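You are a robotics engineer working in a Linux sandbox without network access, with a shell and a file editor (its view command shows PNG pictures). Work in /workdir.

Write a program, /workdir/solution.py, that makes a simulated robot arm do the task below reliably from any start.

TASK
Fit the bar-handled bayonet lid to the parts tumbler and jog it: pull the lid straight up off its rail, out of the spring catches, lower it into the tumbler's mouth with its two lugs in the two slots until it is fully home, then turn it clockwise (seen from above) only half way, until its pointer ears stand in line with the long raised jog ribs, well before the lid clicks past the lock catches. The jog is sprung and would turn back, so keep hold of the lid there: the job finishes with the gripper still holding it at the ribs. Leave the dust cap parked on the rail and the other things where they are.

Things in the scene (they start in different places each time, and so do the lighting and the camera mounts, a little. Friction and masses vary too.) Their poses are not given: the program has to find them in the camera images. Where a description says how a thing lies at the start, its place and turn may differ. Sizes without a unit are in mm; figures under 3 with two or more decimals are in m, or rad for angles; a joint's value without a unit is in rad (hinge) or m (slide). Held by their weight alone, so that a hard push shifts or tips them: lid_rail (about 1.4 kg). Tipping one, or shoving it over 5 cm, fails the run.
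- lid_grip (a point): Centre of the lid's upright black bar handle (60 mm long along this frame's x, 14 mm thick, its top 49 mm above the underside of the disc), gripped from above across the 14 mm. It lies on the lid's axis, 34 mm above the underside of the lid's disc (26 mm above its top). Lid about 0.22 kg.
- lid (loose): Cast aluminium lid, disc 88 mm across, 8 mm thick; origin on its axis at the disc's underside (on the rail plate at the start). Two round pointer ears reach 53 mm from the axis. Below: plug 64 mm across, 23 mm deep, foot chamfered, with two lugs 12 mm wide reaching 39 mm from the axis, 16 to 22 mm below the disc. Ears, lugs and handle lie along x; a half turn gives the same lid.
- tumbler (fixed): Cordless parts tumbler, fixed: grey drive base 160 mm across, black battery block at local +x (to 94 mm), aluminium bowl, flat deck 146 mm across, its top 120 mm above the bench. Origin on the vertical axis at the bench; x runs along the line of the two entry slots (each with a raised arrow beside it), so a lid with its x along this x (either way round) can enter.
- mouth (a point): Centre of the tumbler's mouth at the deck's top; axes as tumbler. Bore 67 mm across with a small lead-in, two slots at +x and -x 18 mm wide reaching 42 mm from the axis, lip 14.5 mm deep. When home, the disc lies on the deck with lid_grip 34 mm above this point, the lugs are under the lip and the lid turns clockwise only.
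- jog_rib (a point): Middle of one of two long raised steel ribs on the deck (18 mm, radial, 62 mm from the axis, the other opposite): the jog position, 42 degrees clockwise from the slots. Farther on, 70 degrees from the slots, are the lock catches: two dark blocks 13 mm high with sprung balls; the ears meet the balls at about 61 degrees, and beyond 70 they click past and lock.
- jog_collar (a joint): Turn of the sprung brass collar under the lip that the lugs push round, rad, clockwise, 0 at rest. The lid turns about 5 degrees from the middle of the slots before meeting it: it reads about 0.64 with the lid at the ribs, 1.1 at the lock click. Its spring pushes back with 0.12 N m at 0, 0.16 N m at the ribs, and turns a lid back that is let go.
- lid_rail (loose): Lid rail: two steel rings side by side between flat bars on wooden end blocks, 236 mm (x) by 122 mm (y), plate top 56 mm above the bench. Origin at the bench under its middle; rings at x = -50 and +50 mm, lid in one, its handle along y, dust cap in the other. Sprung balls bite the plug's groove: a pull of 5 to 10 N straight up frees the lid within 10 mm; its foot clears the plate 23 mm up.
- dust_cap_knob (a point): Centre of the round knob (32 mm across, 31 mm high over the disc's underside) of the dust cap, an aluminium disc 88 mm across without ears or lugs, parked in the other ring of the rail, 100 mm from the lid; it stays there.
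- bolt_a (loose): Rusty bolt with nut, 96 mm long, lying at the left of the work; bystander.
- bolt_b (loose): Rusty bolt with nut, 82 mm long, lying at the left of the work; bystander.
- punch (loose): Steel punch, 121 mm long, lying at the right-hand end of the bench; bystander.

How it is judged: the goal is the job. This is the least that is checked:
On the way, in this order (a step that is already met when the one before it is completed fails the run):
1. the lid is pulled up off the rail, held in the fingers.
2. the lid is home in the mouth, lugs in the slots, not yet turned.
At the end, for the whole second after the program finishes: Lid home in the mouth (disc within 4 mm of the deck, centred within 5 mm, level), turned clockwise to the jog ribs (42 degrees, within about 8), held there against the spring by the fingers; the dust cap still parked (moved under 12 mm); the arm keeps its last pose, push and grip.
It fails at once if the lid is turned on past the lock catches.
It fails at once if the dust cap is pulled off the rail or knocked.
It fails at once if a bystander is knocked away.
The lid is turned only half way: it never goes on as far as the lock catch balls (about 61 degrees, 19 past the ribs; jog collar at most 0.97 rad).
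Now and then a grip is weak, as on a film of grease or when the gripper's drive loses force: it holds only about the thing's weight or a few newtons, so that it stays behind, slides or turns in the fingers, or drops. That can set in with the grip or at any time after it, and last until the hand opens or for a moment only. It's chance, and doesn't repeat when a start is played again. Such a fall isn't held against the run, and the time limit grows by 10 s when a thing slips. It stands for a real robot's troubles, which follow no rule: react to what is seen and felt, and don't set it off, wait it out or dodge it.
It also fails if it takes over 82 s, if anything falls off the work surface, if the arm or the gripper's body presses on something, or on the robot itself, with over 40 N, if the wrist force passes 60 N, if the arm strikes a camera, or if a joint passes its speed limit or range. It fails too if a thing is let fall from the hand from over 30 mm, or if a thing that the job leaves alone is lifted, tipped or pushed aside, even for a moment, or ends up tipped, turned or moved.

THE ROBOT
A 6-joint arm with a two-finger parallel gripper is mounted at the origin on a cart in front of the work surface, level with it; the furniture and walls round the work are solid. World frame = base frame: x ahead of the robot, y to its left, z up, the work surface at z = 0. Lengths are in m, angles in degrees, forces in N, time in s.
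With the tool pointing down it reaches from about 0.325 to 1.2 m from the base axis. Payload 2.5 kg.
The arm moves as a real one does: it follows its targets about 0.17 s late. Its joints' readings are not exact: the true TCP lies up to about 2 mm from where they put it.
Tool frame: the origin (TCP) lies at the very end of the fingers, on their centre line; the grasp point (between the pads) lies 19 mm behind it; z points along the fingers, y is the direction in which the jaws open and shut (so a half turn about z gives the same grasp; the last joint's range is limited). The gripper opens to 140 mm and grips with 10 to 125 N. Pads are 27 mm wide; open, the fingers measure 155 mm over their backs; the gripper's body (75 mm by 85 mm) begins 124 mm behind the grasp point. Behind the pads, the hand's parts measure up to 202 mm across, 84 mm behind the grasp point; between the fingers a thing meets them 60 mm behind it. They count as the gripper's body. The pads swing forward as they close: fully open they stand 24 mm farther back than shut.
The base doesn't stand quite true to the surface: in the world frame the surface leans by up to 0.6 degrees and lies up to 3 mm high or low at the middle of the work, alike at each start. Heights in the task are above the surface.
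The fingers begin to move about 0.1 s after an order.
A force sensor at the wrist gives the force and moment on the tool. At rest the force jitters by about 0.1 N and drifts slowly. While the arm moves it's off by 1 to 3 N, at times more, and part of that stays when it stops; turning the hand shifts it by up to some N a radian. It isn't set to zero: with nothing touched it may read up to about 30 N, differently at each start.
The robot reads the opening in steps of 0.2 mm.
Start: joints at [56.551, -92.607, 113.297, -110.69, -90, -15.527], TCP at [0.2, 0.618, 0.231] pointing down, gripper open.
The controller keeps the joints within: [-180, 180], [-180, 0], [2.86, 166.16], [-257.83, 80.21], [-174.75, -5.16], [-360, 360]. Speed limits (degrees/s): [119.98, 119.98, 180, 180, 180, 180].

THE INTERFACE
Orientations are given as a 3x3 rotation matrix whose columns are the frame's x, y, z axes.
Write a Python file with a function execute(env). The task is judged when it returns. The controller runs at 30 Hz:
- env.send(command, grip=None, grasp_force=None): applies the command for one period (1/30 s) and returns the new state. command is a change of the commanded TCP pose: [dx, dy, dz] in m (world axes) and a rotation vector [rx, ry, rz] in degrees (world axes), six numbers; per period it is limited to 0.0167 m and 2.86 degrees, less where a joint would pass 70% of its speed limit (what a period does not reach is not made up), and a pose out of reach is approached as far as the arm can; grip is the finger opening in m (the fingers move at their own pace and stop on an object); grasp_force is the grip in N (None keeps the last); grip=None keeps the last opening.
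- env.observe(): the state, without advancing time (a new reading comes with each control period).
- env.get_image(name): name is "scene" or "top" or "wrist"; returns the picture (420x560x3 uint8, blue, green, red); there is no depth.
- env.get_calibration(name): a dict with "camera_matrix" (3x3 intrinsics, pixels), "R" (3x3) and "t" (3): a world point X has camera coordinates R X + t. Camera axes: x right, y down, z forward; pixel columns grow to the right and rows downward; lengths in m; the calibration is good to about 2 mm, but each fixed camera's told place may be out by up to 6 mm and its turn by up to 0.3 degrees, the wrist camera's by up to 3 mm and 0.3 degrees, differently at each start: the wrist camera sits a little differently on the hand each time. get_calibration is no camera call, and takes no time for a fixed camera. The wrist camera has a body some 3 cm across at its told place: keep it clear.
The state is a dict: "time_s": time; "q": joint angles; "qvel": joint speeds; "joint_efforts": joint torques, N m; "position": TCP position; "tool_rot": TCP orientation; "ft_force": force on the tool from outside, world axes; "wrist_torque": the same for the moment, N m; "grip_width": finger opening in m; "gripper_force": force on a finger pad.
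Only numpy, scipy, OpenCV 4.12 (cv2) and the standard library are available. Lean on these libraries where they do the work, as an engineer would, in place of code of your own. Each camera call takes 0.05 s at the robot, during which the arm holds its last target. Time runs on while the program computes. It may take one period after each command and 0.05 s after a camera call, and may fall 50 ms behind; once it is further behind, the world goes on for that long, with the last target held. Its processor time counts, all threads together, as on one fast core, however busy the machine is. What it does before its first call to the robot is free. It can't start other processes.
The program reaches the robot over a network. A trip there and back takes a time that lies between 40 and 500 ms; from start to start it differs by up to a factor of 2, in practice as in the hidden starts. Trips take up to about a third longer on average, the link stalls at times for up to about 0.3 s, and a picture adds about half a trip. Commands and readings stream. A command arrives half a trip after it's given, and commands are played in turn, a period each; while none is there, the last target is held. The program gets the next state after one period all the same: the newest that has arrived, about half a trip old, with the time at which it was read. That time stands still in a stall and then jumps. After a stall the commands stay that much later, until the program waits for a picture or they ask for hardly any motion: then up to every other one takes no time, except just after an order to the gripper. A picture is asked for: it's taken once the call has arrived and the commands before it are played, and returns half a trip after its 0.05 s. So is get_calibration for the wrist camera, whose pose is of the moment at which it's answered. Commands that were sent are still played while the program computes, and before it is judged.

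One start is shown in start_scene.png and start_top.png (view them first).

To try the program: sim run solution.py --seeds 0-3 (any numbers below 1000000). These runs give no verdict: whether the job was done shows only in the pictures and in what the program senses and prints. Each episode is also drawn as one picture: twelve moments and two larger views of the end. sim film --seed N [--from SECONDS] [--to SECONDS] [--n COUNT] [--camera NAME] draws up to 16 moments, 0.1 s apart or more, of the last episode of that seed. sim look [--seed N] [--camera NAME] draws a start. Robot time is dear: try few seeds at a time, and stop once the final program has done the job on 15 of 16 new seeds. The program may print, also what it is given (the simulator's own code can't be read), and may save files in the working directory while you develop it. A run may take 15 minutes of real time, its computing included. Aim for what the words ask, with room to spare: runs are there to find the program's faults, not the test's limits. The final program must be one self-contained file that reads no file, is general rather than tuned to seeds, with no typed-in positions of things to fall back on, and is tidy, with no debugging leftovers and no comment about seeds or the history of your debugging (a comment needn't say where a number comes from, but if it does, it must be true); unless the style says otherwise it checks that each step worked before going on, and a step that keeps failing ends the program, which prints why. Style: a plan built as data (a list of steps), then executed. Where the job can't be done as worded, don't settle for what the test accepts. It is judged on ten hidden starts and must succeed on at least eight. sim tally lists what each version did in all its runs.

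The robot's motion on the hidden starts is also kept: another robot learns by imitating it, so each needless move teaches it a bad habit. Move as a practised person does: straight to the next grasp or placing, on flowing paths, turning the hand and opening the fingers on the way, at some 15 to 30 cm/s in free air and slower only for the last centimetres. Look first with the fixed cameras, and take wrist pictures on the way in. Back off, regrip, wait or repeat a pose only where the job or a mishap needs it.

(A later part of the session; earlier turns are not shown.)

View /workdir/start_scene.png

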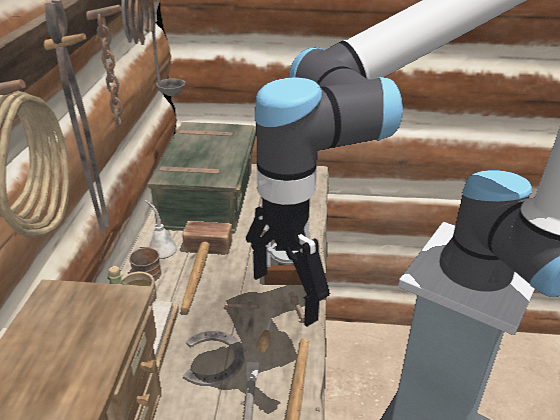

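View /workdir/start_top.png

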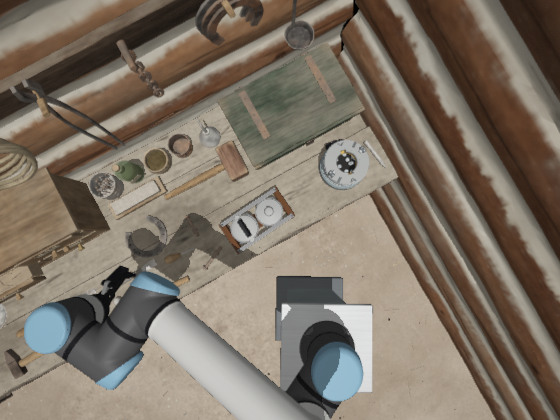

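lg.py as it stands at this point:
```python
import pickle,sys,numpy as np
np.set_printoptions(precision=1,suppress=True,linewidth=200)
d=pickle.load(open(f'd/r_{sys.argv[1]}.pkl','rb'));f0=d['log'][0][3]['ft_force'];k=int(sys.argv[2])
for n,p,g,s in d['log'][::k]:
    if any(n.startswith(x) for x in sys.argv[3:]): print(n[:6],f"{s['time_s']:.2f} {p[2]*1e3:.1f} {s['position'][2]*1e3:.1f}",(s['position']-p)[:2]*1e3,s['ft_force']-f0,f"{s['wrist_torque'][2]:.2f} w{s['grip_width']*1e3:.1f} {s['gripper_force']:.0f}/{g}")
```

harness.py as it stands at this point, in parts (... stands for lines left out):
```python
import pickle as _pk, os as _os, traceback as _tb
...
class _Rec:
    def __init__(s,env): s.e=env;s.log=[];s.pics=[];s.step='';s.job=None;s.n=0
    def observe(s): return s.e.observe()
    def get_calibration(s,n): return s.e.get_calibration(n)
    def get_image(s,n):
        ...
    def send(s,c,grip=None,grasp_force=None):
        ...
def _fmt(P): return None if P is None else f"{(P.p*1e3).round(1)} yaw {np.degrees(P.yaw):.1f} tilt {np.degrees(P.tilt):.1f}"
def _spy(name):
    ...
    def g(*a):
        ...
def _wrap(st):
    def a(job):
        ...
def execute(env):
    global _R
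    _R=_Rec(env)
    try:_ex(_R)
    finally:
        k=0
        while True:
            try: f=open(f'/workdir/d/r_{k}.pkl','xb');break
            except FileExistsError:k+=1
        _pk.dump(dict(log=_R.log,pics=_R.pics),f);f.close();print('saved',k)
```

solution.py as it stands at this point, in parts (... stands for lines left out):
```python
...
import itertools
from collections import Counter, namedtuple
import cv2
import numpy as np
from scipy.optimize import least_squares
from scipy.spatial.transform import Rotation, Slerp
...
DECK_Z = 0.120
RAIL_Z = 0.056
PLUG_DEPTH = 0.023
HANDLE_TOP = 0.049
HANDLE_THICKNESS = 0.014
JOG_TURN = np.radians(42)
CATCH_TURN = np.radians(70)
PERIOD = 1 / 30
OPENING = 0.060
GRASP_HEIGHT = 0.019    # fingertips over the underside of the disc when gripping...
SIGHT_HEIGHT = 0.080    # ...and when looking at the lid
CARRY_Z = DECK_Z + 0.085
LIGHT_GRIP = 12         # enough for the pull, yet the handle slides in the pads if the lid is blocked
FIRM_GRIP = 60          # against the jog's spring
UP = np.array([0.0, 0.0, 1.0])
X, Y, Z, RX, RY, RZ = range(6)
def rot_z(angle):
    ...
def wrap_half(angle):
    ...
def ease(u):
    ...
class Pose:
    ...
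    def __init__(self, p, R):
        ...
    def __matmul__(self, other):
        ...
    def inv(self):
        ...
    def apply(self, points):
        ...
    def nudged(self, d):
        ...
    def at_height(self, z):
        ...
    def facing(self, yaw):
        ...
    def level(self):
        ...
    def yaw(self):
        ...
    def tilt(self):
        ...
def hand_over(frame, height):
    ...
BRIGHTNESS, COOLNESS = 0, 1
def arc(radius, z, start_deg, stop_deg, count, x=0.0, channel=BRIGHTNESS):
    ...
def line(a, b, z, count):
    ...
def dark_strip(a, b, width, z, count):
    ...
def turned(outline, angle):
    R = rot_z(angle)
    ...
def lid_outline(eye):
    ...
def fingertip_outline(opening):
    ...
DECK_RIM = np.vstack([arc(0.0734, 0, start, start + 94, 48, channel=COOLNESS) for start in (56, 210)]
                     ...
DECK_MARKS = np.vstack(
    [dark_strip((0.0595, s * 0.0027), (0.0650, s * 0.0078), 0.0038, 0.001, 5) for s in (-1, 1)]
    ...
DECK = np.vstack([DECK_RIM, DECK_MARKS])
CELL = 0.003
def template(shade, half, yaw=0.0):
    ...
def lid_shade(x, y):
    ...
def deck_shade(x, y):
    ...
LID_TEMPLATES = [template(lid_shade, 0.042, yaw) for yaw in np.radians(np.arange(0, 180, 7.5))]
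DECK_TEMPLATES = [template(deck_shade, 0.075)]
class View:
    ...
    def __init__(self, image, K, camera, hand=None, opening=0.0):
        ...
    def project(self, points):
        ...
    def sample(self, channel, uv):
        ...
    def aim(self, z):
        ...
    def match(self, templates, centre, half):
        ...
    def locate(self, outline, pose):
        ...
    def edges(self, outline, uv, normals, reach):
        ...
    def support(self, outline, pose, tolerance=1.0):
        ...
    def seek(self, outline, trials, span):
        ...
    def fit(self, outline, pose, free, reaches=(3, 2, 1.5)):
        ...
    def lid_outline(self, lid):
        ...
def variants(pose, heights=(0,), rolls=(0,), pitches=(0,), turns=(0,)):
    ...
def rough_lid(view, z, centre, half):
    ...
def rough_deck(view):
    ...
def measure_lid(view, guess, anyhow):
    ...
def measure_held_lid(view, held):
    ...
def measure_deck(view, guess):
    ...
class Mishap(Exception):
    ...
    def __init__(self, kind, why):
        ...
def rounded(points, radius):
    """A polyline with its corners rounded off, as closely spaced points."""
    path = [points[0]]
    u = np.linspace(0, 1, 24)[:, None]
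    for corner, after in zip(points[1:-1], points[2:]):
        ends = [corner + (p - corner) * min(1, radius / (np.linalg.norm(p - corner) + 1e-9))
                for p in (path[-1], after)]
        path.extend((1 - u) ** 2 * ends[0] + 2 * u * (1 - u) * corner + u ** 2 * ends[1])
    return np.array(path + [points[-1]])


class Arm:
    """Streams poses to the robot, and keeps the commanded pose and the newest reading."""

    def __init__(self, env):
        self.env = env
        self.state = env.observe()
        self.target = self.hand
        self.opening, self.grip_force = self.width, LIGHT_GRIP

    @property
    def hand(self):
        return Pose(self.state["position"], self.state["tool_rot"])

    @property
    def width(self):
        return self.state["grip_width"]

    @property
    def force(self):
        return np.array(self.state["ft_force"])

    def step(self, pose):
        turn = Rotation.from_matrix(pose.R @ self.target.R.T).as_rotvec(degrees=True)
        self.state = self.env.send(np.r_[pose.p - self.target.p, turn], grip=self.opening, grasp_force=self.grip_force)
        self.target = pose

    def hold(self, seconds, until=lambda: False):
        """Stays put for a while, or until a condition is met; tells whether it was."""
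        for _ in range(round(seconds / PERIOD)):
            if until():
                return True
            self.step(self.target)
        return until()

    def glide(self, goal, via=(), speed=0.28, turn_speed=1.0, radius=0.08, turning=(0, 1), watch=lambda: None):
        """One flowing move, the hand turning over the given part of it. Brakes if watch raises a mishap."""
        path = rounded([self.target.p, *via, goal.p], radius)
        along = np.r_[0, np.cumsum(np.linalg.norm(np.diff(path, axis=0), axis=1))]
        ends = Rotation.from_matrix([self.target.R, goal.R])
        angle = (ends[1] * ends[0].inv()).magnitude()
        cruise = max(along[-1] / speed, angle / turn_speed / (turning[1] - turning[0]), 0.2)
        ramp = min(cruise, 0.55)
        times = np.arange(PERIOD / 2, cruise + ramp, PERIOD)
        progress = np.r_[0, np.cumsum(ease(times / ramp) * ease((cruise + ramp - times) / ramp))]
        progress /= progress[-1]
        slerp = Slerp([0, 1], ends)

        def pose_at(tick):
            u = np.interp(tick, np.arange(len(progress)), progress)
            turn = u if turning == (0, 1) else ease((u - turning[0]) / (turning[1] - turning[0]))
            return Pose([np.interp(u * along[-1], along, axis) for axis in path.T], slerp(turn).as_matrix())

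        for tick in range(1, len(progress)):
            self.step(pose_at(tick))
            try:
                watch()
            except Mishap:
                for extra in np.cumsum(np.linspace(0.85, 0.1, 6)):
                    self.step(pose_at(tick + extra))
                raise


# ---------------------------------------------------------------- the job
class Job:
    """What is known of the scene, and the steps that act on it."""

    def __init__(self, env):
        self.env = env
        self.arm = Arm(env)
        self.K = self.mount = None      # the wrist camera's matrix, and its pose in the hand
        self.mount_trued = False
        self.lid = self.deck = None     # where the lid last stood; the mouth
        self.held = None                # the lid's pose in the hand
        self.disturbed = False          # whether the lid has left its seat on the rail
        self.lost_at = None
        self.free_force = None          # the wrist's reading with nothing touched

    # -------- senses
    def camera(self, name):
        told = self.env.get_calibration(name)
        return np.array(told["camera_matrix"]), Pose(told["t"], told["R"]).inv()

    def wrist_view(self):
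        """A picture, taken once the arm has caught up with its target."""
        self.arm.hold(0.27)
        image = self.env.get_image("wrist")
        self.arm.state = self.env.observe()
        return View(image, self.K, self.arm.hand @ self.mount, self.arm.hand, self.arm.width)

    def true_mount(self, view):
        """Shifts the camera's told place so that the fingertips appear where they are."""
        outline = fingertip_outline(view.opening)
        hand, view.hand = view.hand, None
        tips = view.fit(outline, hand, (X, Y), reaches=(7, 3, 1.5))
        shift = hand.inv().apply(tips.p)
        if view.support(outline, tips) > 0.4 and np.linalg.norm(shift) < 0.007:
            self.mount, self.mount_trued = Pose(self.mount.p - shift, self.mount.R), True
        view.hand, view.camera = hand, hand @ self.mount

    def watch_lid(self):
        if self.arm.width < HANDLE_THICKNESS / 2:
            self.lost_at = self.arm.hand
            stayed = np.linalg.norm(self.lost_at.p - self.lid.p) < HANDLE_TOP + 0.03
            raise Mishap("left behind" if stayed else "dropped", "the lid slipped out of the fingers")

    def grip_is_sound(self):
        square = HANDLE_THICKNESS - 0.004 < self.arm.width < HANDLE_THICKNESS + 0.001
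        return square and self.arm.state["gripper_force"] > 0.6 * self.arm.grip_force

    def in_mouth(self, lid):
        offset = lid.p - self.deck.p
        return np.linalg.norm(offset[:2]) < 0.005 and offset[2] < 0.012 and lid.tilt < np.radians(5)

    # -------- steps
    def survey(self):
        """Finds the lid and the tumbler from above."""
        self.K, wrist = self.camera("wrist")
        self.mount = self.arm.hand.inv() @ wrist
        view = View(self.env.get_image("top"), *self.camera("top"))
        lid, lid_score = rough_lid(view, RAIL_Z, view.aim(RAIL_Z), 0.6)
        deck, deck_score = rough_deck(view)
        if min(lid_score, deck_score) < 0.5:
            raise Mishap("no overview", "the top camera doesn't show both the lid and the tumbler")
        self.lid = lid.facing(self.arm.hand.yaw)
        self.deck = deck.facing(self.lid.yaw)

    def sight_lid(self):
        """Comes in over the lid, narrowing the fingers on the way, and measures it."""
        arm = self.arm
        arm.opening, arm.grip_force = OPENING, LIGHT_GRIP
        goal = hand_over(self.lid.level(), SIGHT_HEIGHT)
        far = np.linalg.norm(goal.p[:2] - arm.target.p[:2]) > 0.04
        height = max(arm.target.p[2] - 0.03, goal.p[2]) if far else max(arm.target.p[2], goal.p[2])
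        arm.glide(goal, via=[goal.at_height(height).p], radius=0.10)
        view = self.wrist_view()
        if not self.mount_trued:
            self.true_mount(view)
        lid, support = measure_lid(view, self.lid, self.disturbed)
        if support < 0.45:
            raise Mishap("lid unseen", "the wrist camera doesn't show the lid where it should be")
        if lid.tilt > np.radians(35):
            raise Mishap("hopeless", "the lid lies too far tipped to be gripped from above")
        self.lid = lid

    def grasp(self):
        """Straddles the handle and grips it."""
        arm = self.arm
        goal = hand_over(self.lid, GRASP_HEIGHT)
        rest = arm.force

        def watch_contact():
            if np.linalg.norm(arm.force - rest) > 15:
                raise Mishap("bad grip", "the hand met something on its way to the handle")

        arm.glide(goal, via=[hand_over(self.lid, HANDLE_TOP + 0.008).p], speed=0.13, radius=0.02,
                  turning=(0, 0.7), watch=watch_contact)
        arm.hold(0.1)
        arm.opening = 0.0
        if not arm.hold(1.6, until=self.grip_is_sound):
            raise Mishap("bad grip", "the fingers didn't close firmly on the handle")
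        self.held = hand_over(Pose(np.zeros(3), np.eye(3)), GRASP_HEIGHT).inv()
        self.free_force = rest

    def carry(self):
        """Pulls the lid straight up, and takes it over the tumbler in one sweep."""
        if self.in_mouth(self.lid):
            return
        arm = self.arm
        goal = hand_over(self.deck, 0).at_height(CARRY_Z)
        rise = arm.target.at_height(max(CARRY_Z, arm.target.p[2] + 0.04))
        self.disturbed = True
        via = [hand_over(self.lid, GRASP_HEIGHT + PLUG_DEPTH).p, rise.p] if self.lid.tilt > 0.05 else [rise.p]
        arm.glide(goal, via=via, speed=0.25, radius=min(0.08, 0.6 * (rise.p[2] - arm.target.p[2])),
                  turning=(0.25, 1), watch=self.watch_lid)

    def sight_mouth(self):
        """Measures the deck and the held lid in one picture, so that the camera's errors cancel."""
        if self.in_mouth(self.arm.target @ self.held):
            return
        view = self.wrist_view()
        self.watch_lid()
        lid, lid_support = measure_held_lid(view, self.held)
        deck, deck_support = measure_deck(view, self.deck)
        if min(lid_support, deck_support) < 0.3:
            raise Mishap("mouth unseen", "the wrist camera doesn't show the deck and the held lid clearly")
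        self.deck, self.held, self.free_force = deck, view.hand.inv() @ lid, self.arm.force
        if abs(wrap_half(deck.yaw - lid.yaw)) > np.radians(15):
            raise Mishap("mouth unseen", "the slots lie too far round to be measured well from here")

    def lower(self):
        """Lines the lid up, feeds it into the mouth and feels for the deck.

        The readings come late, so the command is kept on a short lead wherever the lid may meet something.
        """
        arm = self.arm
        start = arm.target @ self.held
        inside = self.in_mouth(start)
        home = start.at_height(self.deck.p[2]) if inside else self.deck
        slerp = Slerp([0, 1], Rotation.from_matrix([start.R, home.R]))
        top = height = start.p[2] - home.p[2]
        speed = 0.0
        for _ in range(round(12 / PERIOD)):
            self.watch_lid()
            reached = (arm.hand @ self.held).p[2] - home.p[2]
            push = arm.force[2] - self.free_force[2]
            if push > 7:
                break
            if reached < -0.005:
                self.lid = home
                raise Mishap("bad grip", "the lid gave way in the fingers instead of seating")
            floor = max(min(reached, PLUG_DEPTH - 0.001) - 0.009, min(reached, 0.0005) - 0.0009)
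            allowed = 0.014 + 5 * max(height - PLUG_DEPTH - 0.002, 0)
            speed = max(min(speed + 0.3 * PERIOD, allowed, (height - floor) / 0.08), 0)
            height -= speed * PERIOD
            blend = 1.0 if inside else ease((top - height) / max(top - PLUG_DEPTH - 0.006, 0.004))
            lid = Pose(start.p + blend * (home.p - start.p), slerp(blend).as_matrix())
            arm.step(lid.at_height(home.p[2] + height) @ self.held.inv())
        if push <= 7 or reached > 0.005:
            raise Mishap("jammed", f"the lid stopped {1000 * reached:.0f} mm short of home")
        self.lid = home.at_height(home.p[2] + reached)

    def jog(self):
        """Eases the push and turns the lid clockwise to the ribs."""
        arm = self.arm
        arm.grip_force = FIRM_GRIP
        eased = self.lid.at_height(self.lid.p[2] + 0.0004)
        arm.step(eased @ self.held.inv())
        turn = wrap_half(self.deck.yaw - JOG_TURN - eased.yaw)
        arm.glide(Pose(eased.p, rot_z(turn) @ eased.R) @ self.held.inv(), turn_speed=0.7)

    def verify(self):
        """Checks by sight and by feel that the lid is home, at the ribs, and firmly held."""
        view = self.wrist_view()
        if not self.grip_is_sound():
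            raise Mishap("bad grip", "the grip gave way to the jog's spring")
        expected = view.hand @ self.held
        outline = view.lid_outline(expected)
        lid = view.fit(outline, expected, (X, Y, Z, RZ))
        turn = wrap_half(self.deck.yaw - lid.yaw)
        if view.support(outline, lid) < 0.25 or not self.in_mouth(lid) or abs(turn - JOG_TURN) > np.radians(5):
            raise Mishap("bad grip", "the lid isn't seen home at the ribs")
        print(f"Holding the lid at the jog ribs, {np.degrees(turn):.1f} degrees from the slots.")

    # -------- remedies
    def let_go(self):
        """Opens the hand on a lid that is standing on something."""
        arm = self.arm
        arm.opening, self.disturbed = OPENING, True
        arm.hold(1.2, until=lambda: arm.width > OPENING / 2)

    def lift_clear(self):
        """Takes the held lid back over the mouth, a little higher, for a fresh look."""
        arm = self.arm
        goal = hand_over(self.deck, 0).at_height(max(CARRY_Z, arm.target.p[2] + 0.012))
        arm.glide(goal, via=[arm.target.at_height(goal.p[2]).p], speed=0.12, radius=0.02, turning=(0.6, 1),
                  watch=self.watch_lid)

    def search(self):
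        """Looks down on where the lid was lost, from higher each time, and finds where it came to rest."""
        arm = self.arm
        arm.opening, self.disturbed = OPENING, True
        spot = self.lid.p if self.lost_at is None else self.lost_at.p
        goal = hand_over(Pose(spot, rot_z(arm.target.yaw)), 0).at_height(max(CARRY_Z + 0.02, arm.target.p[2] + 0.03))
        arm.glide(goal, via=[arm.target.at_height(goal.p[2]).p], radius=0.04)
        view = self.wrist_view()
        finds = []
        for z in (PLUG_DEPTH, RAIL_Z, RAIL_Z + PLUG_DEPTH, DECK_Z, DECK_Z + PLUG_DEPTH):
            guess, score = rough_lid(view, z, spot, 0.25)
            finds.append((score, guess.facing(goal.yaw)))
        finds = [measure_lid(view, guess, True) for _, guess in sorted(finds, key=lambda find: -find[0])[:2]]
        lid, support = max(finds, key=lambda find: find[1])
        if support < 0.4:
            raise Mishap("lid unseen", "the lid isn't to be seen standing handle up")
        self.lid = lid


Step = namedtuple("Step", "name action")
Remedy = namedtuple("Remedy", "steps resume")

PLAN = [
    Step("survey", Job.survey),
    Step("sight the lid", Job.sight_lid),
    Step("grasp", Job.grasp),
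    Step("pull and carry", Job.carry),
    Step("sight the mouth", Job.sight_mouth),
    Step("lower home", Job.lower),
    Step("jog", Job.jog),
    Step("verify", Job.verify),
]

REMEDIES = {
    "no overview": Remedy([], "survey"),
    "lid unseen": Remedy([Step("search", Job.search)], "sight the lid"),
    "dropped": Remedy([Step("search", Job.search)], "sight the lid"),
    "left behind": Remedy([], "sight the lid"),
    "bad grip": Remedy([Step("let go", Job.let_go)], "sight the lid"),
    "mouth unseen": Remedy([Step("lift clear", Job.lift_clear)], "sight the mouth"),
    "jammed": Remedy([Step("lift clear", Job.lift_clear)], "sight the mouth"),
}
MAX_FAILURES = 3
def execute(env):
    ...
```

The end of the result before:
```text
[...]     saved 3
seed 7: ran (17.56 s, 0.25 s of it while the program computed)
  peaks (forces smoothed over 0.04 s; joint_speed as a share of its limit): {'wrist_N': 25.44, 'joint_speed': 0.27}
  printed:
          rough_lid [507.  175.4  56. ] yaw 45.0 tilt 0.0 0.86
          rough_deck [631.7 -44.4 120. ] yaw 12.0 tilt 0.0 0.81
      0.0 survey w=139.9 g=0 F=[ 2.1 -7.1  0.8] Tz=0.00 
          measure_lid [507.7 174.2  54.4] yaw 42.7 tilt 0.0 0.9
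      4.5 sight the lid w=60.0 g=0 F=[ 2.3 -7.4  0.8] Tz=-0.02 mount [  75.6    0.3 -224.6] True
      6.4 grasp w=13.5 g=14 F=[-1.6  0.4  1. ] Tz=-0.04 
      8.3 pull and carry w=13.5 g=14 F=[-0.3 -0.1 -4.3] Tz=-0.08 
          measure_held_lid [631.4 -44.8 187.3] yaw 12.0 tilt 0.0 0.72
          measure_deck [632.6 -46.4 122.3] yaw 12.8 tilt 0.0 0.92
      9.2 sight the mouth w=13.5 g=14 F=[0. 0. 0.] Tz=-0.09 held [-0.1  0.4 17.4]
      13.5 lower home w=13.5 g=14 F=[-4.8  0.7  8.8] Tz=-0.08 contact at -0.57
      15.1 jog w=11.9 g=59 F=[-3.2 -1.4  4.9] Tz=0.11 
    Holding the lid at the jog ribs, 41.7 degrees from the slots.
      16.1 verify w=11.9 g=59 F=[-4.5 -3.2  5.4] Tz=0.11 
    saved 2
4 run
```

```bash
cd /workdir; python3 lg.py 5 2 lower lift | head -75; python3 lg.py 4 3 lower | tail -32; python3 lg.py 3 2 grasp pull | sed -n 20,45p
cat > vw.py <<'E'
import pickle,sys
from solution import *
out=[]
for k in sys.argv[1:]:
  d=pickle.load(open(f'd/r_{k}.pkl','rb'))
  for p in d['pics'][1:]:
    s=p['s'];H=Pose(s['position'],s['tool_rot']);m=d['pics'][-1]['mount'];v=View(p['im'],p['K'],H@Pose(*m),H,s['grip_width'])
    im=cv2.resize(p['im'],None,fx=3,fy=3,interpolation=cv2.INTER_CUBIC)
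    for n,pp,R,a in p.get('fits',[]):
        if n.startswith('rough'):continue
        P=Pose(pp,R);M=DECK if 'deck' in n else v.lid_outline(P)
        uv,nn,seen=v.locate(M,P);o,f=v.edges(M,uv,nn,1.5)
        for u,ff,oo in zip(uv[seen],f[seen],o[seen]): cv2.circle(im,tuple(((u+.5)*3).astype(int)),1,(0,160,0) if ff and abs(oo)<=.75 else (0,0,255),-1)
    im=im[340:1060,600:1120].copy() if p['step']!='search' else cv2.resize(im,(520,390),interpolation=cv2.INTER_AREA)
    im=np.pad(im,((0,720-len(im)),(0,0),(0,0)));cv2.putText(im,k+' '+p['step'],(5,20),0,.6,(255,0,0),2);out.append(im)
while len(out)%4:out.append(0*out[0])
cv2.imwrite('m.png',np.vstack([np.hstack(out[i:i+4]) for i in range(0,len(out),4)]))
E
python3 vw.py 5 4
```

View /workdir/m.png

```text
lower  9.40 204.7 204.8 [-0.2 -0. ] [ 0.1  1.1 -2.6] -0.06 w13.5 14/12
lower  9.52 203.0 204.8 [-0.2 -0. ] [ 0.1  1.1 -2.6] -0.07 w13.5 14/12
lower  9.57 200.0 204.8 [-0.4  0. ] [ 0.   1.1 -2.5] -0.06 w13.5 14/12
lower  9.62 195.7 204.8 [-0.9  0.2] [-0.   1.1 -2.5] -0.06 w13.5 14/12
lower  9.68 190.0 204.8 [-2.   0.5] [ 0.   1.2 -2.6] -0.05 w13.5 14/12
lower  9.78 183.0 204.7 [-3.5  0.9] [ 0.1  1.1 -2.6] -0.06 w13.5 14/12
lower  9.85 175.2 204.8 [-5.   1.4] [-0.   1.  -2.6] -0.06 w13.5 14/12
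lower  9.92 169.4 204.6 [-5.9  1.7] [-0.   0.9 -2.3] -0.06 w13.5 14/12
lower  9.97 165.4 204.1 [-6.2  1.8] [-0.1  0.9 -1.9] -0.07 w13.5 14/12
lower  10.04 162.6 202.9 [-6.2  1.8] [-0.7  0.9 -2.9] -0.07 w13.5 14/12
lower  10.12 160.7 201.1 [-6.   1.7] [-0.2  1.3 -2.3] -0.06 w13.5 14/12
lower  10.18 159.3 198.2 [-5.6  1.7] [-0.3  1.5 -1.8] -0.07 w13.5 14/12
lower  10.24 158.4 194.4 [-5.   1.5] [ 0.1  2.  -2.3] -0.07 w13.5 14/12
lower  10.31 157.4 189.0 [-4.   1.2] [ 0.   1.  -2.4] -0.08 w13.5 14/12
lower  10.37 156.5 183.3 [-2.9  0.9] [-0.   1.3 -3.4] -0.06 w13.5 14/12
lower  10.43 155.6 177.6 [-1.9  0.6] [-0.   1.4 -3.6] -0.06 w13.5 14/12
lower  10.49 154.6 171.9 [-1.2  0.3] [-0.4  0.8 -3.5] -0.06 w13.5 14/12
lower  10.57 153.7 167.0 [-0.7  0.1] [ 0.3  0.9 -3.3] -0.06 w13.5 14/12
lower  10.63 152.8 163.9 [-0.5 -0. ] [-0.4  0.8 -3.3] -0.08 w13.5 14/12
lower  10.72 151.8 161.1 [-0.3 -0. ] [ 0.1  0.7 -3.1] -0.07 w13.5 14/12
lower  10.78 150.9 159.7 [-0.3 -0. ] [ 0.   0.8 -3.1] -0.07 w13.5 14/12
lower  10.84 150.0 158.4 [-0.3 -0.1] [ 0.   0.9 -2.8] -0.08 w13.5 14/12
lower  10.90 149.0 157.5 [-0.2 -0. ] [-0.3  1.2 -2.6] -0.07 w13.5 14/12
lower  10.96 148.1 156.6 [-0.2 -0. ] [ 0.3  1.2 -2.5] -0.07 w13.5 14/12
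lower  11.03 147.4 155.7 [-0.2 -0.1] [ 0.   1.4 -2.4] -0.06 w13.5 14/12
lower  11.10 146.7 154.6 [-0.2 -0. ] [-0.1  1.4 -2.6] -0.06 w13.5 14/12
lower  11.17 145.8 153.7 [-0.2 -0. ] [-0.   1.  -2.4] -0.06 w13.5 14/12
lower  11.22 144.9 152.9 [-0.2 -0. ] [-0.1  1.2 -2.5] -0.06 w13.5 14/12
lower  11.28 144.1 152.0 [-0.2 -0.1] [-0.2  1.1 -2.5] -0.08 w13.5 14/12
lower  11.38 143.2 150.6 [-0.2 -0. ] [-0.5  1.5 -2.6] -0.07 w13.5 14/12
lower  11.44 142.3 149.8 [-0.2 -0. ] [-0.1  1.4 -2.6] -0.07 w13.5 14/12
lower  11.51 141.3 148.9 [-0.2 -0. ] [ 0.3  1.4 -2.9] -0.08 w13.5 14/12
lower  11.57 140.4 148.1 [-0.2 -0.1] [-0.1  1.1 -2.9] -0.06 w13.5 14/12
lower  11.63 139.5 147.4 [-0.2 -0. ] [ 0.   1.  -2.9] -0.08 w13.5 14/12
lower  11.70 138.6 146.6 [-0.2 -0. ] [ 0.1  1.3 -3. ] -0.07 w13.5 14/12
lower  11.78 137.7 145.5 [-0.2 -0. ] [ 0.2  1.1 -2.7] -0.06 w13.5 14/12
lower  11.85 136.8 144.7 [-0.2 -0. ] [-0.   0.9 -2.4] -0.06 w13.5 14/12
lower  11.92 135.9 143.8 [-0.2 -0. ] [-0.2  1.1 -2.3] -0.07 w13.5 14/12
lower  11.98 135.0 142.9 [-0.2 -0.1] [ 0.2  1.1 -2.4] -0.06 w13.5 14/12
lower  12.05 134.2 142.0 [-0.2 -0.1] [-0.   0.9 -2.6] -0.07 w13.5 14/12
lower  12.10 133.8 141.3 [-0.2 -0. ] [ 0.   1.  -2.6] -0.07 w13.5 14/12
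lower  12.15 133.7 140.6 [-0.2 -0. ] [-0.1  1.1 -2.5] -0.07 w13.5 14/12
lower  12.22 133.7 140.0 [0.1 0. ] [-3.9  0.4 14.1] -0.06 w13.5 16/12
lift c 12.23 133.8 139.9 [0.3 0. ] [-2.6  0.8 13.1] -0.07 w13.5 16/12
lift c 12.28 134.5 139.8 [0.8 0.2] [-5.7 -0.1 21.9] -0.06 w13.5 17/12
lift c 12.35 136.3 139.6 [1.1 0.2] [-10.6  -2.6  31.9] -0.08 w13.5 18/12
lift c 12.44 139.4 138.7 [1.5 0.3] [-9.  -3.1 33.1] -0.08 w13.5 18/12
lift c 12.57 143.9 137.4 [2.  0.3] [-6.5 -3.4 35. ] -0.07 w13.5 19/12
lift c 12.64 149.8 136.9 [2.2 0.3] [-6.2 -3.6 35.7] -0.06 w13.5 20/12
lift c 12.71 156.9 136.6 [2.2 0.3] [-6.  -3.7 36. ] -0.06 w13.5 20/12
lift c 12.77 164.7 136.5 [2.3 0.3] [-5.9 -3.7 36.3] -0.06 w13.5 20/12
lift c 12.80 172.7 136.5 [2.3 0.3] [-6.2 -3.9 36.4] -0.07 w13.5 20/12
lift c 12.87 180.6 136.6 [2.3 0.3] [ 0.6 -1.7 24.3] -0.05 w13.5 19/12
lift c 12.98 187.8 137.0 [0.8 0.2] [ 0.6  1.1 -0.9] -0.06 w13.5 16/12
lift c 13.03 193.9 138.0 [-0. -0.] [ 0.3  1.2 -3.5] -0.07 w13.5 16/12
lift c 13.08 198.7 140.2 [-0.3 -0.1] [ 1.1  1.1 -3.4] -0.06 w13.5 16/12
lift c 13.15 202.0 144.6 [-0.4 -0. ] [ 1.2  0.3 -3.9] -0.06 w13.5 16/12
lift c 13.23 204.0 151.9 [-0.4 -0. ] [ 0.8  1.3 -3.6] -0.07 w13.5 16/12
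lift c 13.30 204.9 158.8 [-0.6  0.1] [-0.3  1.9 -2.5] -0.07 w13.5 16/12
lift c 13.36 205.0 165.3 [-0.7  0.1] [-1.2  1.8 -2.8] -0.07 w13.5 16/12
lower  14.37 204.0 204.7 [-0.2 -0. ] [ 0.1  1.1 -2.6] -0.07 w13.5 16/12
lower  14.43 201.7 204.8 [-0.2 -0. ] [ 0.   1.2 -2.6] -0.07 w13.5 16/12
lower  14.58 198.0 204.8 [-0.3 -0. ] [ 0.1  1.2 -2.6] -0.07 w13.5 16/12
lower  14.67 193.0 204.8 [-0.6  0. ] [ 0.1  1.2 -2.7] -0.07 w13.5 16/12
lower  14.73 186.7 204.8 [-1.   0.1] [ 0.1  1.2 -2.7] -0.06 w13.5 16/12
lower  14.81 179.0 204.8 [-1.6  0.2] [ 0.   1.2 -2.6] -0.07 w13.5 16/12
lower  14.88 172.9 204.7 [-1.9  0.3] [ 0.1  1.1 -2.6] -0.07 w13.5 16/12
lower  14.93 168.7 204.4 [-2.   0.3] [-0.   1.1 -2.7] -0.06 w13.5 16/12
lower  15.00 165.8 203.8 [-2.   0.3] [ 0.   1.  -2.2] -0.07 w13.5 16/12
lower  15.07 163.7 201.8 [-2.   0.3] [-0.4  1.1 -2.5] -0.06 w13.5 16/12
lower  15.14 162.3 198.9 [-1.8  0.3] [ 0.1  1.5 -3. ] -0.07 w13.5 16/12
lower  15.19 161.3 195.8 [-1.6  0.3] [ 0.1  1.1 -2.6] -0.08 w13.5 16/12
lower  15.26 160.4 190.5 [-1.3  0.2] [ 0.4  0.8 -1.3] -0.06 w13.5 16/12
lower  15.31 159.5 185.9 [-1.   0.2] [ 0.8  1.1 -2.7] -0.07 w13.5 16/12
lower  15.38 158.5 179.5 [-0.7  0.1] [ 0.5  0.9 -3.1] -0.06 w13.5 16/12
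lower  10.31 159.4 171.1 [-0.6 -0. ] [ 0.7  0.2 -2.5] 0.23 w13.5 14/12
lower  10.41 158.0 167.4 [-0.4  0. ] [ 0.7 -0.  -2.3] 0.23 w13.5 14/12
lower  10.51 156.6 165.1 [-0.3  0.1] [ 0.6 -0.1 -2.1] 0.22 w13.5 14/12
lower  10.60 155.2 163.6 [-0.2  0. ] [ 0.7 -0.1 -2.1] 0.22 w13.5 14/12
lower  10.71 153.8 161.9 [-0.2  0. ] [ 0.7 -0.1 -2. ] 0.22 w13.5 14/12
lower  10.80 152.7 160.7 [-0.1  0. ] [ 1.  -0.2 -2.1] 0.23 w13.5 14/12
lower  10.90 151.3 159.3 [-0.1  0. ] [ 0.4 -0.2 -2. ] 0.22 w13.5 14/12
lower  11.00 150.0 157.9 [-0.2  0. ] [ 0.9 -0.1 -1.9] 0.22 w13.5 14/12
lower  11.11 148.6 156.3 [-0.2  0. ] [ 1. -0. -2.] 0.22 w13.5 14/12
lower  11.21 147.2 154.9 [-0.2  0. ] [ 0.4 -0.2 -1.6] 0.23 w13.5 14/12
lower  11.31 145.8 153.5 [-0.3  0.1] [-1.4  0.6 -1.9] 0.22 w13.5 14/12
lower  11.40 144.4 152.3 [-0.4  0.1] [-1.7  0.4 -1.9] 0.23 w13.5 14/12
lower  11.49 143.0 151.1 [-0.5  0.1] [-1.8  0.5 -1.5] 0.22 w13.5 14/12
lower  11.59 141.8 149.7 [-0.4  0.1] [-1.5  0.5 -1.5] 0.22 w13.5 14/12
lower  11.66 140.7 148.8 [-0.5  0.1] [-1.8  0.3 -1.3] 0.24 w13.5 14/12
lower  11.77 139.8 147.3 [-0.5  0.1] [-2.   0.1 -1.6] 0.24 w13.5 14/12
lower  11.86 139.6 146.0 [-0.4  0.1] [-1.9 -0.2 -1.5] 0.23 w13.5 14/12
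lower  11.94 139.6 144.8 [-0.5  0.1] [-1.5  0.3 -1.6] 0.23 w13.5 14/12
lower  12.11 139.6 142.6 [-0.5  0.1] [-1.2  0.3 -1.4] 0.23 w13.5 14/12
lower  12.20 139.6 141.5 [-0.4  0.1] [-1.2  0.  -1.3] 0.23 w13.5 14/12
lower  12.31 139.6 140.3 [-0.4  0.1] [-1.4 -0.1 -1.8] 0.24 w13.5 14/12
lower  12.39 139.2 139.7 [-0.4  0.1] [-1.2 -0.6 -1.7] 0.21 w13.5 14/12
lower  12.50 138.8 139.4 [-0.4  0. ] [-1.8 -0.4 -1.3] 0.21 w13.5 14/12
lower  12.59 138.5 139.3 [-0.4  0.1] [-1.8 -0.4 -1.6] 0.23 w13.5 14/12
lower  12.69 138.4 139.2 [-0.5  0.1] [-1.9 -0.4 -1.6] 0.21 w13.5 14/12
lower  12.79 138.3 139.1 [-0.5  0. ] [-2.  -0.4 -1.5] 0.22 w13.5 14/12
lower  12.91 138.2 138.9 [-0.5  0.1] [-2.  -0.3 -1.7] 0.22 w13.5 14/12
lower  13.01 137.9 138.5 [-0.5  0.1] [-2.3 -0.3 -1.5] 0.23 w13.5 14/12
lower  13.11 137.5 138.2 [-0.5  0.1] [-2.2 -0.1 -1.7] 0.22 w13.5 14/12
lower  13.21 137.2 138.0 [-0.5  0.1] [-3.3  0.   0.1] 0.22 w13.5 14/12
lower  13.31 137.2 138.0 [-0.5  0.1] [-4.2  0.1  1.5] 0.22 w13.5 14/12
lower  13.40 137.1 137.9 [-0.5  0.1] [-6.1  0.6  4.4] 0.22 w13.5 15/12
grasp 5.66 75.6 76.9 [-0.2  0. ] [ 0.8 -0.5 -0. ] -0.19 w60.0 0/12
grasp 5.69 75.6 76.5 [-0.1  0. ] [ 0.4 -0.5  0.1] -0.18 w60.0 0/12
grasp 5.78 75.6 75.9 [-0.1  0. ] [ 0.4 -0.8  0.1] -0.19 w59.1 0/12
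grasp 5.86 75.6 75.7 [-0.  0.] [ 0.5 -0.6 -0.2] -0.19 w39.8 0/12
grasp 5.92 75.6 75.6 [-0.1  0. ] [ 0.5 -0.6  0. ] -0.20 w23.1 0/12
grasp 5.97 75.6 75.6 [-0.  0.] [-4.5  5.4 12. ] -0.20 w13.5 16/12
pull a 6.04 75.8 75.7 [ 0.1 -0. ] [ 0.5 -0.8  1.6] -0.19 w13.5 15/12
pull a 6.11 77.3 75.7 [ 0.1 -0. ] [ 0.4 -0.7  1.4] -0.19 w13.5 15/12
pull a 6.17 81.0 75.7 [ 0.1 -0. ] [ 0.5 -0.7  1.4] -0.19 w13.5 15/12
pull a 6.25 87.4 75.7 [ 0.1 -0. ] [ 0.4 -0.8  1.4] -0.20 w13.5 15/12
pull a 6.33 96.9 75.7 [ 0.1 -0. ] [ 0.4 -0.7  1.4] -0.20 w13.5 15/12
pull a 6.39 109.2 75.7 [ 0.1 -0. ] [ 1.  -0.7 -0.1] -0.19 w13.5 15/12
pull a 6.46 123.9 75.8 [-0.2  0. ] [ 1.3 -1.  -2.7] -0.20 w13.5 14/12
pull a 6.47 140.2 75.9 [ 0.2 -0.5] [ 1.3 -1.  -2.7] -0.19 w13.5 14/12
pull a 6.53 156.6 77.2 [ 1.7 -2.8] [ 1.3 -1.2 -3.9] -0.20 w13.5 14/12
pull a 6.63 172.1 82.4 [ 4.8 -7.8] [ 0.6 -2.1 -5.9] -0.19 w13.5 14/12
pull a 6.72 185.4 92.3 [ 10.5 -16. ] [ 1.2  0.2 -3. ] -0.19 w13.5 15/12
pull a 6.77 195.4 98.4 [ 18.  -26.9] [ 1.2 -0.3 -3.7] -0.19 w13.5 15/12
pull a 6.83 201.5 108.7 [ 26.8 -39.7] [ 1.3 -1.2 -1.8] -0.20 w13.5 15/12
pull a 6.89 204.4 122.5 [ 36.1 -53. ] [ 0.7 -2.  -2.6] -0.19 w13.5 15/12
pull a 6.96 205.0 137.6 [ 45.  -65.7] [ 0.5 -0.9 -0.1] -0.19 w13.5 15/12
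pull a 7.04 205.0 154.9 [ 52.7 -76.7] [ 0.5 -1.4 -1. ] -0.19 w13.5 15/12
pull a 7.12 205.0 171.1 [ 57.9 -84.3] [ 1.2 -1.5 -0.5] -0.19 w13.5 15/12
pull a 7.18 205.0 181.4 [ 62.8 -91.3] [ 2.1 -1.7 -1.3] -0.19 w13.5 15/12
pull a 7.25 205.0 191.0 [ 65.5 -95. ] [ 0.7 -1.6 -1.8] -0.19 w13.5 15/12
pull a 7.32 205.0 197.6 [ 66.9 -96.9] [ 0.8 -0.2  0.3] -0.19 w13.5 15/12
```

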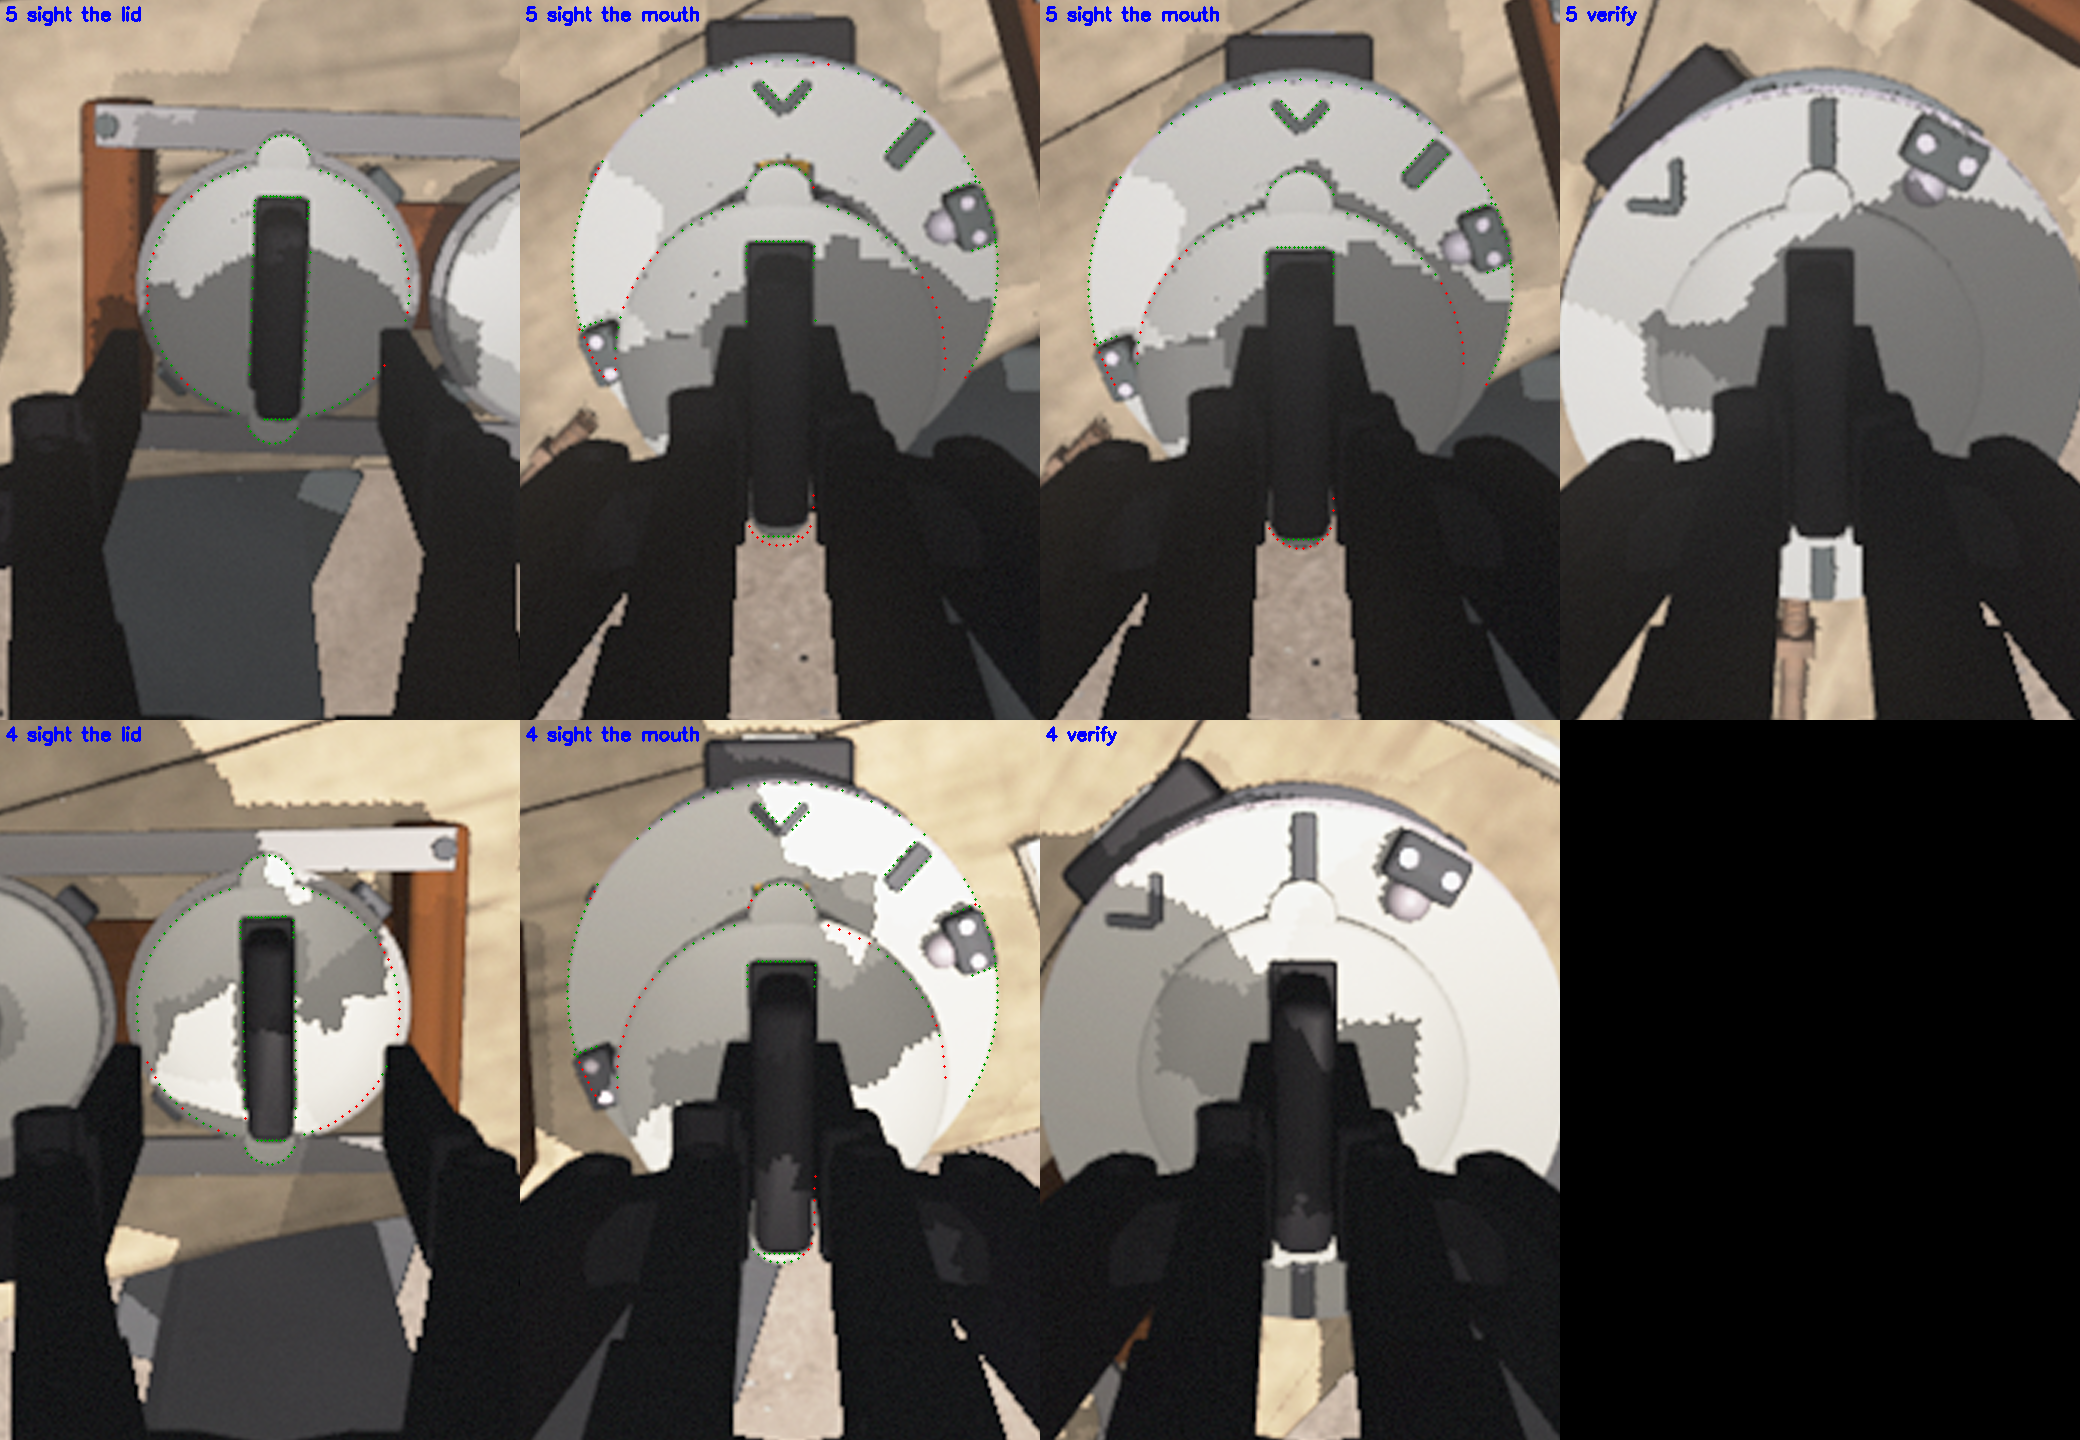

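```bash
cd /workdir; python3 lg.py 5 1 pull | sed -n 10,52p | awk '{$1="";$2="";print}'; cat > t6.py <<'E'
import pickle,sys
from solution import *
np.set_printoptions(precision=1,suppress=True,linewidth=200)
ENDS=np.vstack([line((0.0328, -0.006), (0.0328, 0.006), 0.008, 12),dark_strip((0.026, 0), (0.0315, 0), 0.0174, 0.008, 4),line((-0.0287, 0.004), (-0.0287, -0.004), 0.048, 12)])
def held(view,expected):
    shifts=np.array([(x,0,z) for x in np.arange(-.008,.0081,.0005) for z in np.arange(-.032,.0121,.0007)])
    score=-10*np.linalg.norm(shifts,axis=1)
    for end,z,inward in((.0328,.008,-1),(-.0287,.048,1)):
        pts=np.array([(end+inward*d,0,z) for d in(-.0008,.0008,.002,.003,.004,.005)])
        b=view.sample(0,view.project(expected.apply(pts+shifts[:,None])))+10
        score+=np.log(b[:,0]/b[:,1:].max(1))
    return view.fit(ENDS,expected.nudged([*shifts[score.argmax()],0,0,0]),(X,Y,Z),(2,1.5)),score.max()
for k in sys.argv[1:]:
  d=pickle.load(open(f'd/r_{k}.pkl','rb'));m=d['pics'][-1]['mount'];print('run',k)
  for p in d['pics'][1:]:
    s=p['s'];H=Pose(s['position'],s['tool_rot']);v=View(p['im'],p['K'],H@Pose(*m),H,s['grip_width'])
    if p['step']=='sight the lid':
        f=p['fits'][-1];old=Pose(f[1],f[2]);new,sc=measure_lid(v,old,False);h=hand_over(old,.019).inv()@new;print(' lid',new.p*1e3,'kin held',h.p*1e3)
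    else:
        L,sc=held(v,H@h)
        if p['step']!='verify': f=p['fits'][-1];D=measure_deck(v,Pose(f[1],f[2]))[0];D2=D
        else:
            D2=v.fit(np.vstack([turned(DECK_RIM,-JOG_TURN),DECK_MARKS]),D,(X,Y,Z,RZ))
        print(' ',p['step'],'held',(H.inv()@L).p*1e3,round(sc,2),'deck',D2.p*1e3,np.degrees(D2.yaw).round(1),'lid-deck',H.R.T@(L.p-D2.p)*1e3, 'kin',H.R.T@((H@h).p-D.p)*1e3)
E
python3 t6.py 0 1 2 3 4 5
```

```text
  6.96 93.1 71.9 [ 0.1 -0. ] [-0.6 0.7 1.6] -0.09 w13.5 15/12
  6.99 98.9 71.9 [ 0.1 -0. ] [-0.5 0.7 1.6] -0.09 w13.5 15/12
  7.03 105.4 71.9 [0.1 0. ] [-0.6 0.6 1.6] -0.08 w13.5 15/12
  7.07 112.5 71.9 [ 0.1 -0. ] [-0.6 0.7 1.6] -0.09 w13.5 15/12
  7.10 120.1 71.9 [ 0.1 -0. ] [-0.4 0.6 1.3] -0.08 w13.5 15/12
  7.13 128.1 72.0 [ 0.2 -0.1] [ 0.3 0.6 -0.4] -0.09 w13.5 15/12
  7.17 136.4 71.9 [ 0.2 -0.4] [-0. 0.6 -2.1] -0.08 w13.5 14/12
  7.20 144.6 72.0 [ 0.5 -1.2] [-0.2 0.7 -2.6] -0.08 w13.5 14/12
  7.23 152.8 72.0 [ 1.1 -2.7] [ 0. 0.7 -2.6] -0.10 w13.5 14/12
  7.27 160.8 72.1 [ 2.1 -4.7] [ 0.1 0.8 -2.7] -0.09 w13.5 14/12
  7.30 168.5 72.3 [ 3.4 -7.6] [ 0.6 0.6 -2.9] -0.08 w13.5 14/12
  7.31 175.8 72.4 [ 5.2 -11.2] [ 0.6 0.7 -2.9] -0.09 w13.5 14/12
  7.34 182.4 72.9 [ 7.4 -15.8] [ 0.7 0.7 -3.4] -0.09 w13.5 14/12
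  7.38 188.2 73.7 [ 9.9 -21.2] [ 0.7 0.3 -4.8] -0.09 w13.5 14/12
  7.41 193.1 75.1 [ 12.8 -27.2] [ 0.6 0.8 -6.4] -0.10 w13.5 14/12
  7.47 197.1 79.3 [ 15.8 -33.8] [ 0.2 1.4 -5. ] -0.09 w13.5 14/12
  7.51 200.1 82.4 [ 19.2 -40.8] [ 0.4 0.6 -3.2] -0.10 w13.5 14/12
  7.54 202.3 86.3 [ 22.8 -48. ] [ 1.7 0.5 -3.3] -0.08 w13.5 14/12
  7.58 203.8 90.8 [ 26.4 -55.4] [-0.6 0.7 -3. ] -0.09 w13.5 14/12
  7.58 204.6 92.1 [ 30. -62.9] [-0.5 0.7 -3.7] -0.09 w13.5 14/12
  7.62 205.0 97.3 [ 33.7 -70.4] [-0.3 1. -3. ] -0.08 w13.5 14/12
  7.65 205.0 103.3 [ 37.3 -77.9] [-0.1 2.4 -3.1] -0.09 w13.5 14/12
  7.68 205.0 109.8 [ 41. -85.3] [ 0.8 1.1 -2.8] -0.09 w13.5 14/12
  7.72 205.0 118.6 [ 44.7 -92.7] [ 0.6 0.2 -2.7] -0.08 w13.5 14/12
  7.76 205.0 126.1 [ 48.3 -99.9] [ 0.7 -0.6 -2.7] -0.08 w13.5 14/12
  7.79 205.0 133.8 [ 51.7 -106.7] [ 1.5 -0.6 -2.7] -0.09 w13.5 14/12
  7.83 205.0 141.6 [ 54.9 -113.1] [ 0.5 -0.6 -2.9] -0.09 w13.5 14/12
  7.86 205.0 149.4 [ 57.8 -118.9] [ 1.1 0.3 -1.9] -0.09 w13.5 14/12
  7.89 205.0 157.0 [ 60.3 -123.9] [ 1.8 0.2 -2.1] -0.08 w13.5 14/12
  7.92 205.0 164.5 [ 62.3 -127.9] [ 0.8 1.1 -2.4] -0.09 w13.5 14/12
  7.96 205.0 171.4 [ 63.7 -130.7] [ 0.1 1.4 -1.5] -0.09 w13.5 14/12
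  7.97 205.0 174.6 [ 65.5 -134.4] [ 0. 0.6 -2.6] -0.08 w13.5 14/12
  8.00 205.0 179.3 [ 66.5 -136.2] [-0.1 1.4 -1.3] -0.09 w13.5 14/12
  8.03 205.0 184.7 [ 66.2 -135.7] [ 0.9 0.5 -0.3] -0.08 w13.5 14/12
  8.07 205.0 189.5 [ 65.4 -133.8] [-0. -1.3 -2. ] -0.08 w13.5 14/12
  8.10 205.0 193.4 [ 63.9 -130.9] [ 0. -1. -2.4] -0.09 w13.5 14/12
  8.16 205.0 198.6 [ 59.5 -121.8] [ 0.8 -1.8 -1.2] -0.07 w13.5 14/12
  8.19 205.0 200.5 [ 57.1 -116.7] [-0.1 -1.6 -1.8] -0.08 w13.5 14/12
  8.22 205.0 201.9 [ 54.2 -110.9] [ 0.8 0.2 -1.5] -0.08 w13.5 14/12
  8.24 205.0 202.4 [ 52.9 -108.1] [ 0.3 0.4 -1.5] -0.08 w13.5 14/12
  8.24 205.0 202.4 [ 53.1 -108.5] [ 0.3 0.4 -1.5] -0.08 w13.5 14/12
  8.24 205.0 202.4 [ 53.2 -108.7] [ 0.3 0.4 -1.5] -0.08 w13.5 14/12
  8.27 205.0 203.1 [ 50.5 -103.2] [ 0.3 1. -1.5] -0.07 w13.5 14/12
run 0
 lid [530.8 105.1  56.1] kin held [ 0.6 -0.  16.7]
  sight the mouth held [-0.8  0.  19.3] 2.31 deck [427.5 318.6 118.7] 3.3 lid-deck [  0.5  -1.1 -66.8] kin [  1.9  -1.1 -69.4]
  verify held [-0.4 -0.1 18.1] 2.03 deck [427.1 316.8 117.7] 3.4 lid-deck [-0.6 -1.7  0.2] kin [ 1.3  0.1 -0.2]
run 1
 lid [460.9 220.8  56.5] kin held [ 0.5  0.  16.7]
  sight the mouth held [ 0.1  0.4 17. ] 1.6 deck [632.2 -37.3 123.2] 37.2 lid-deck [ -6.4   3.9 -64.6] kin [ -5.9   3.4 -64.9]
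  verify held [ 0.   0.5 17.2] 1.69 deck [632.1 -38.6 122.4] 37.3 lid-deck [ 0.5 -0.8  0. ] kin [ 1.1 -0.   0.2]
run 2
 lid [507.7 174.2  54.3] kin held [-0.   0.  19.1]
  sight the mouth held [-0.   0.6 17.6] 2.54 deck [632.7 -46.4 122.3] 12.8 lid-deck [ -0.8  -1.7 -64.8] kin [ -0.8  -2.2 -63.3]
  verify held [-0.1  0.5 17.7] 1.99 deck [631.8 -47.1 121.7] 13.1 lid-deck [ 0.3 -0.7 -0.2] kin [ 0.  -0.1  1.8]
run 3
 lid [562.5 127.6  56.6] kin held [-0.  0. 19.]
  sight the mouth held [-0.4 -0.8 18. ] 2.29 deck [429.1 333.2 121.4] 23.0 lid-deck [ -5.6   3.3 -65.5] kin [ -5.2   4.2 -64.5]
  verify held [-0.6 -0.8 18.7] 2.34 deck [430.2 331.1 120.6] 23.1 lid-deck [-1.9 -1.4  0.8] kin [0.5 1.1 1.9]
run 4
 lid [517.6 146.8  53.4] kin held [ 0.  -0.1 19. ]
  sight the mouth held [-0.6  0.2 18.9] 2.19 deck [615.  -21.2 120.6] 16.8 lid-deck [ -5.6  -0.4 -65.3] kin [ -4.9  -0.6 -65.1]
  verify held [-0.7  0.1 19.2] 2.19 deck [614.5 -21.9 119.6] 17.0 lid-deck [ 0.1 -0.3  0.6] kin [0.6 0.4 1.4]
run 5
 lid [514.2 104.4  52.8] kin held [ 0.  0. 19.]
  sight the mouth held [-0.7  0.2 24.2] 1.82 deck [437.1 275.8 116.7] 2.7 lid-deck [ -7.5  -1.9 -63.8] kin [ -6.8  -2.1 -69. ]
  sight the mouth held [-2.3  0.1 21.3] 1.79 deck [437.4 275.2 116.8] 2.7 lid-deck [ -2.8  -0.5 -66.7] kin [ -0.5  -0.6 -69. ]
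  verify held [-1.7  0.1 20.7] 2.01 deck [437.3 274.3 116.5] 2.8 lid-deck [-0.6 -0.6 -0.1] kin [ 1.7  0.  -1.5]
```

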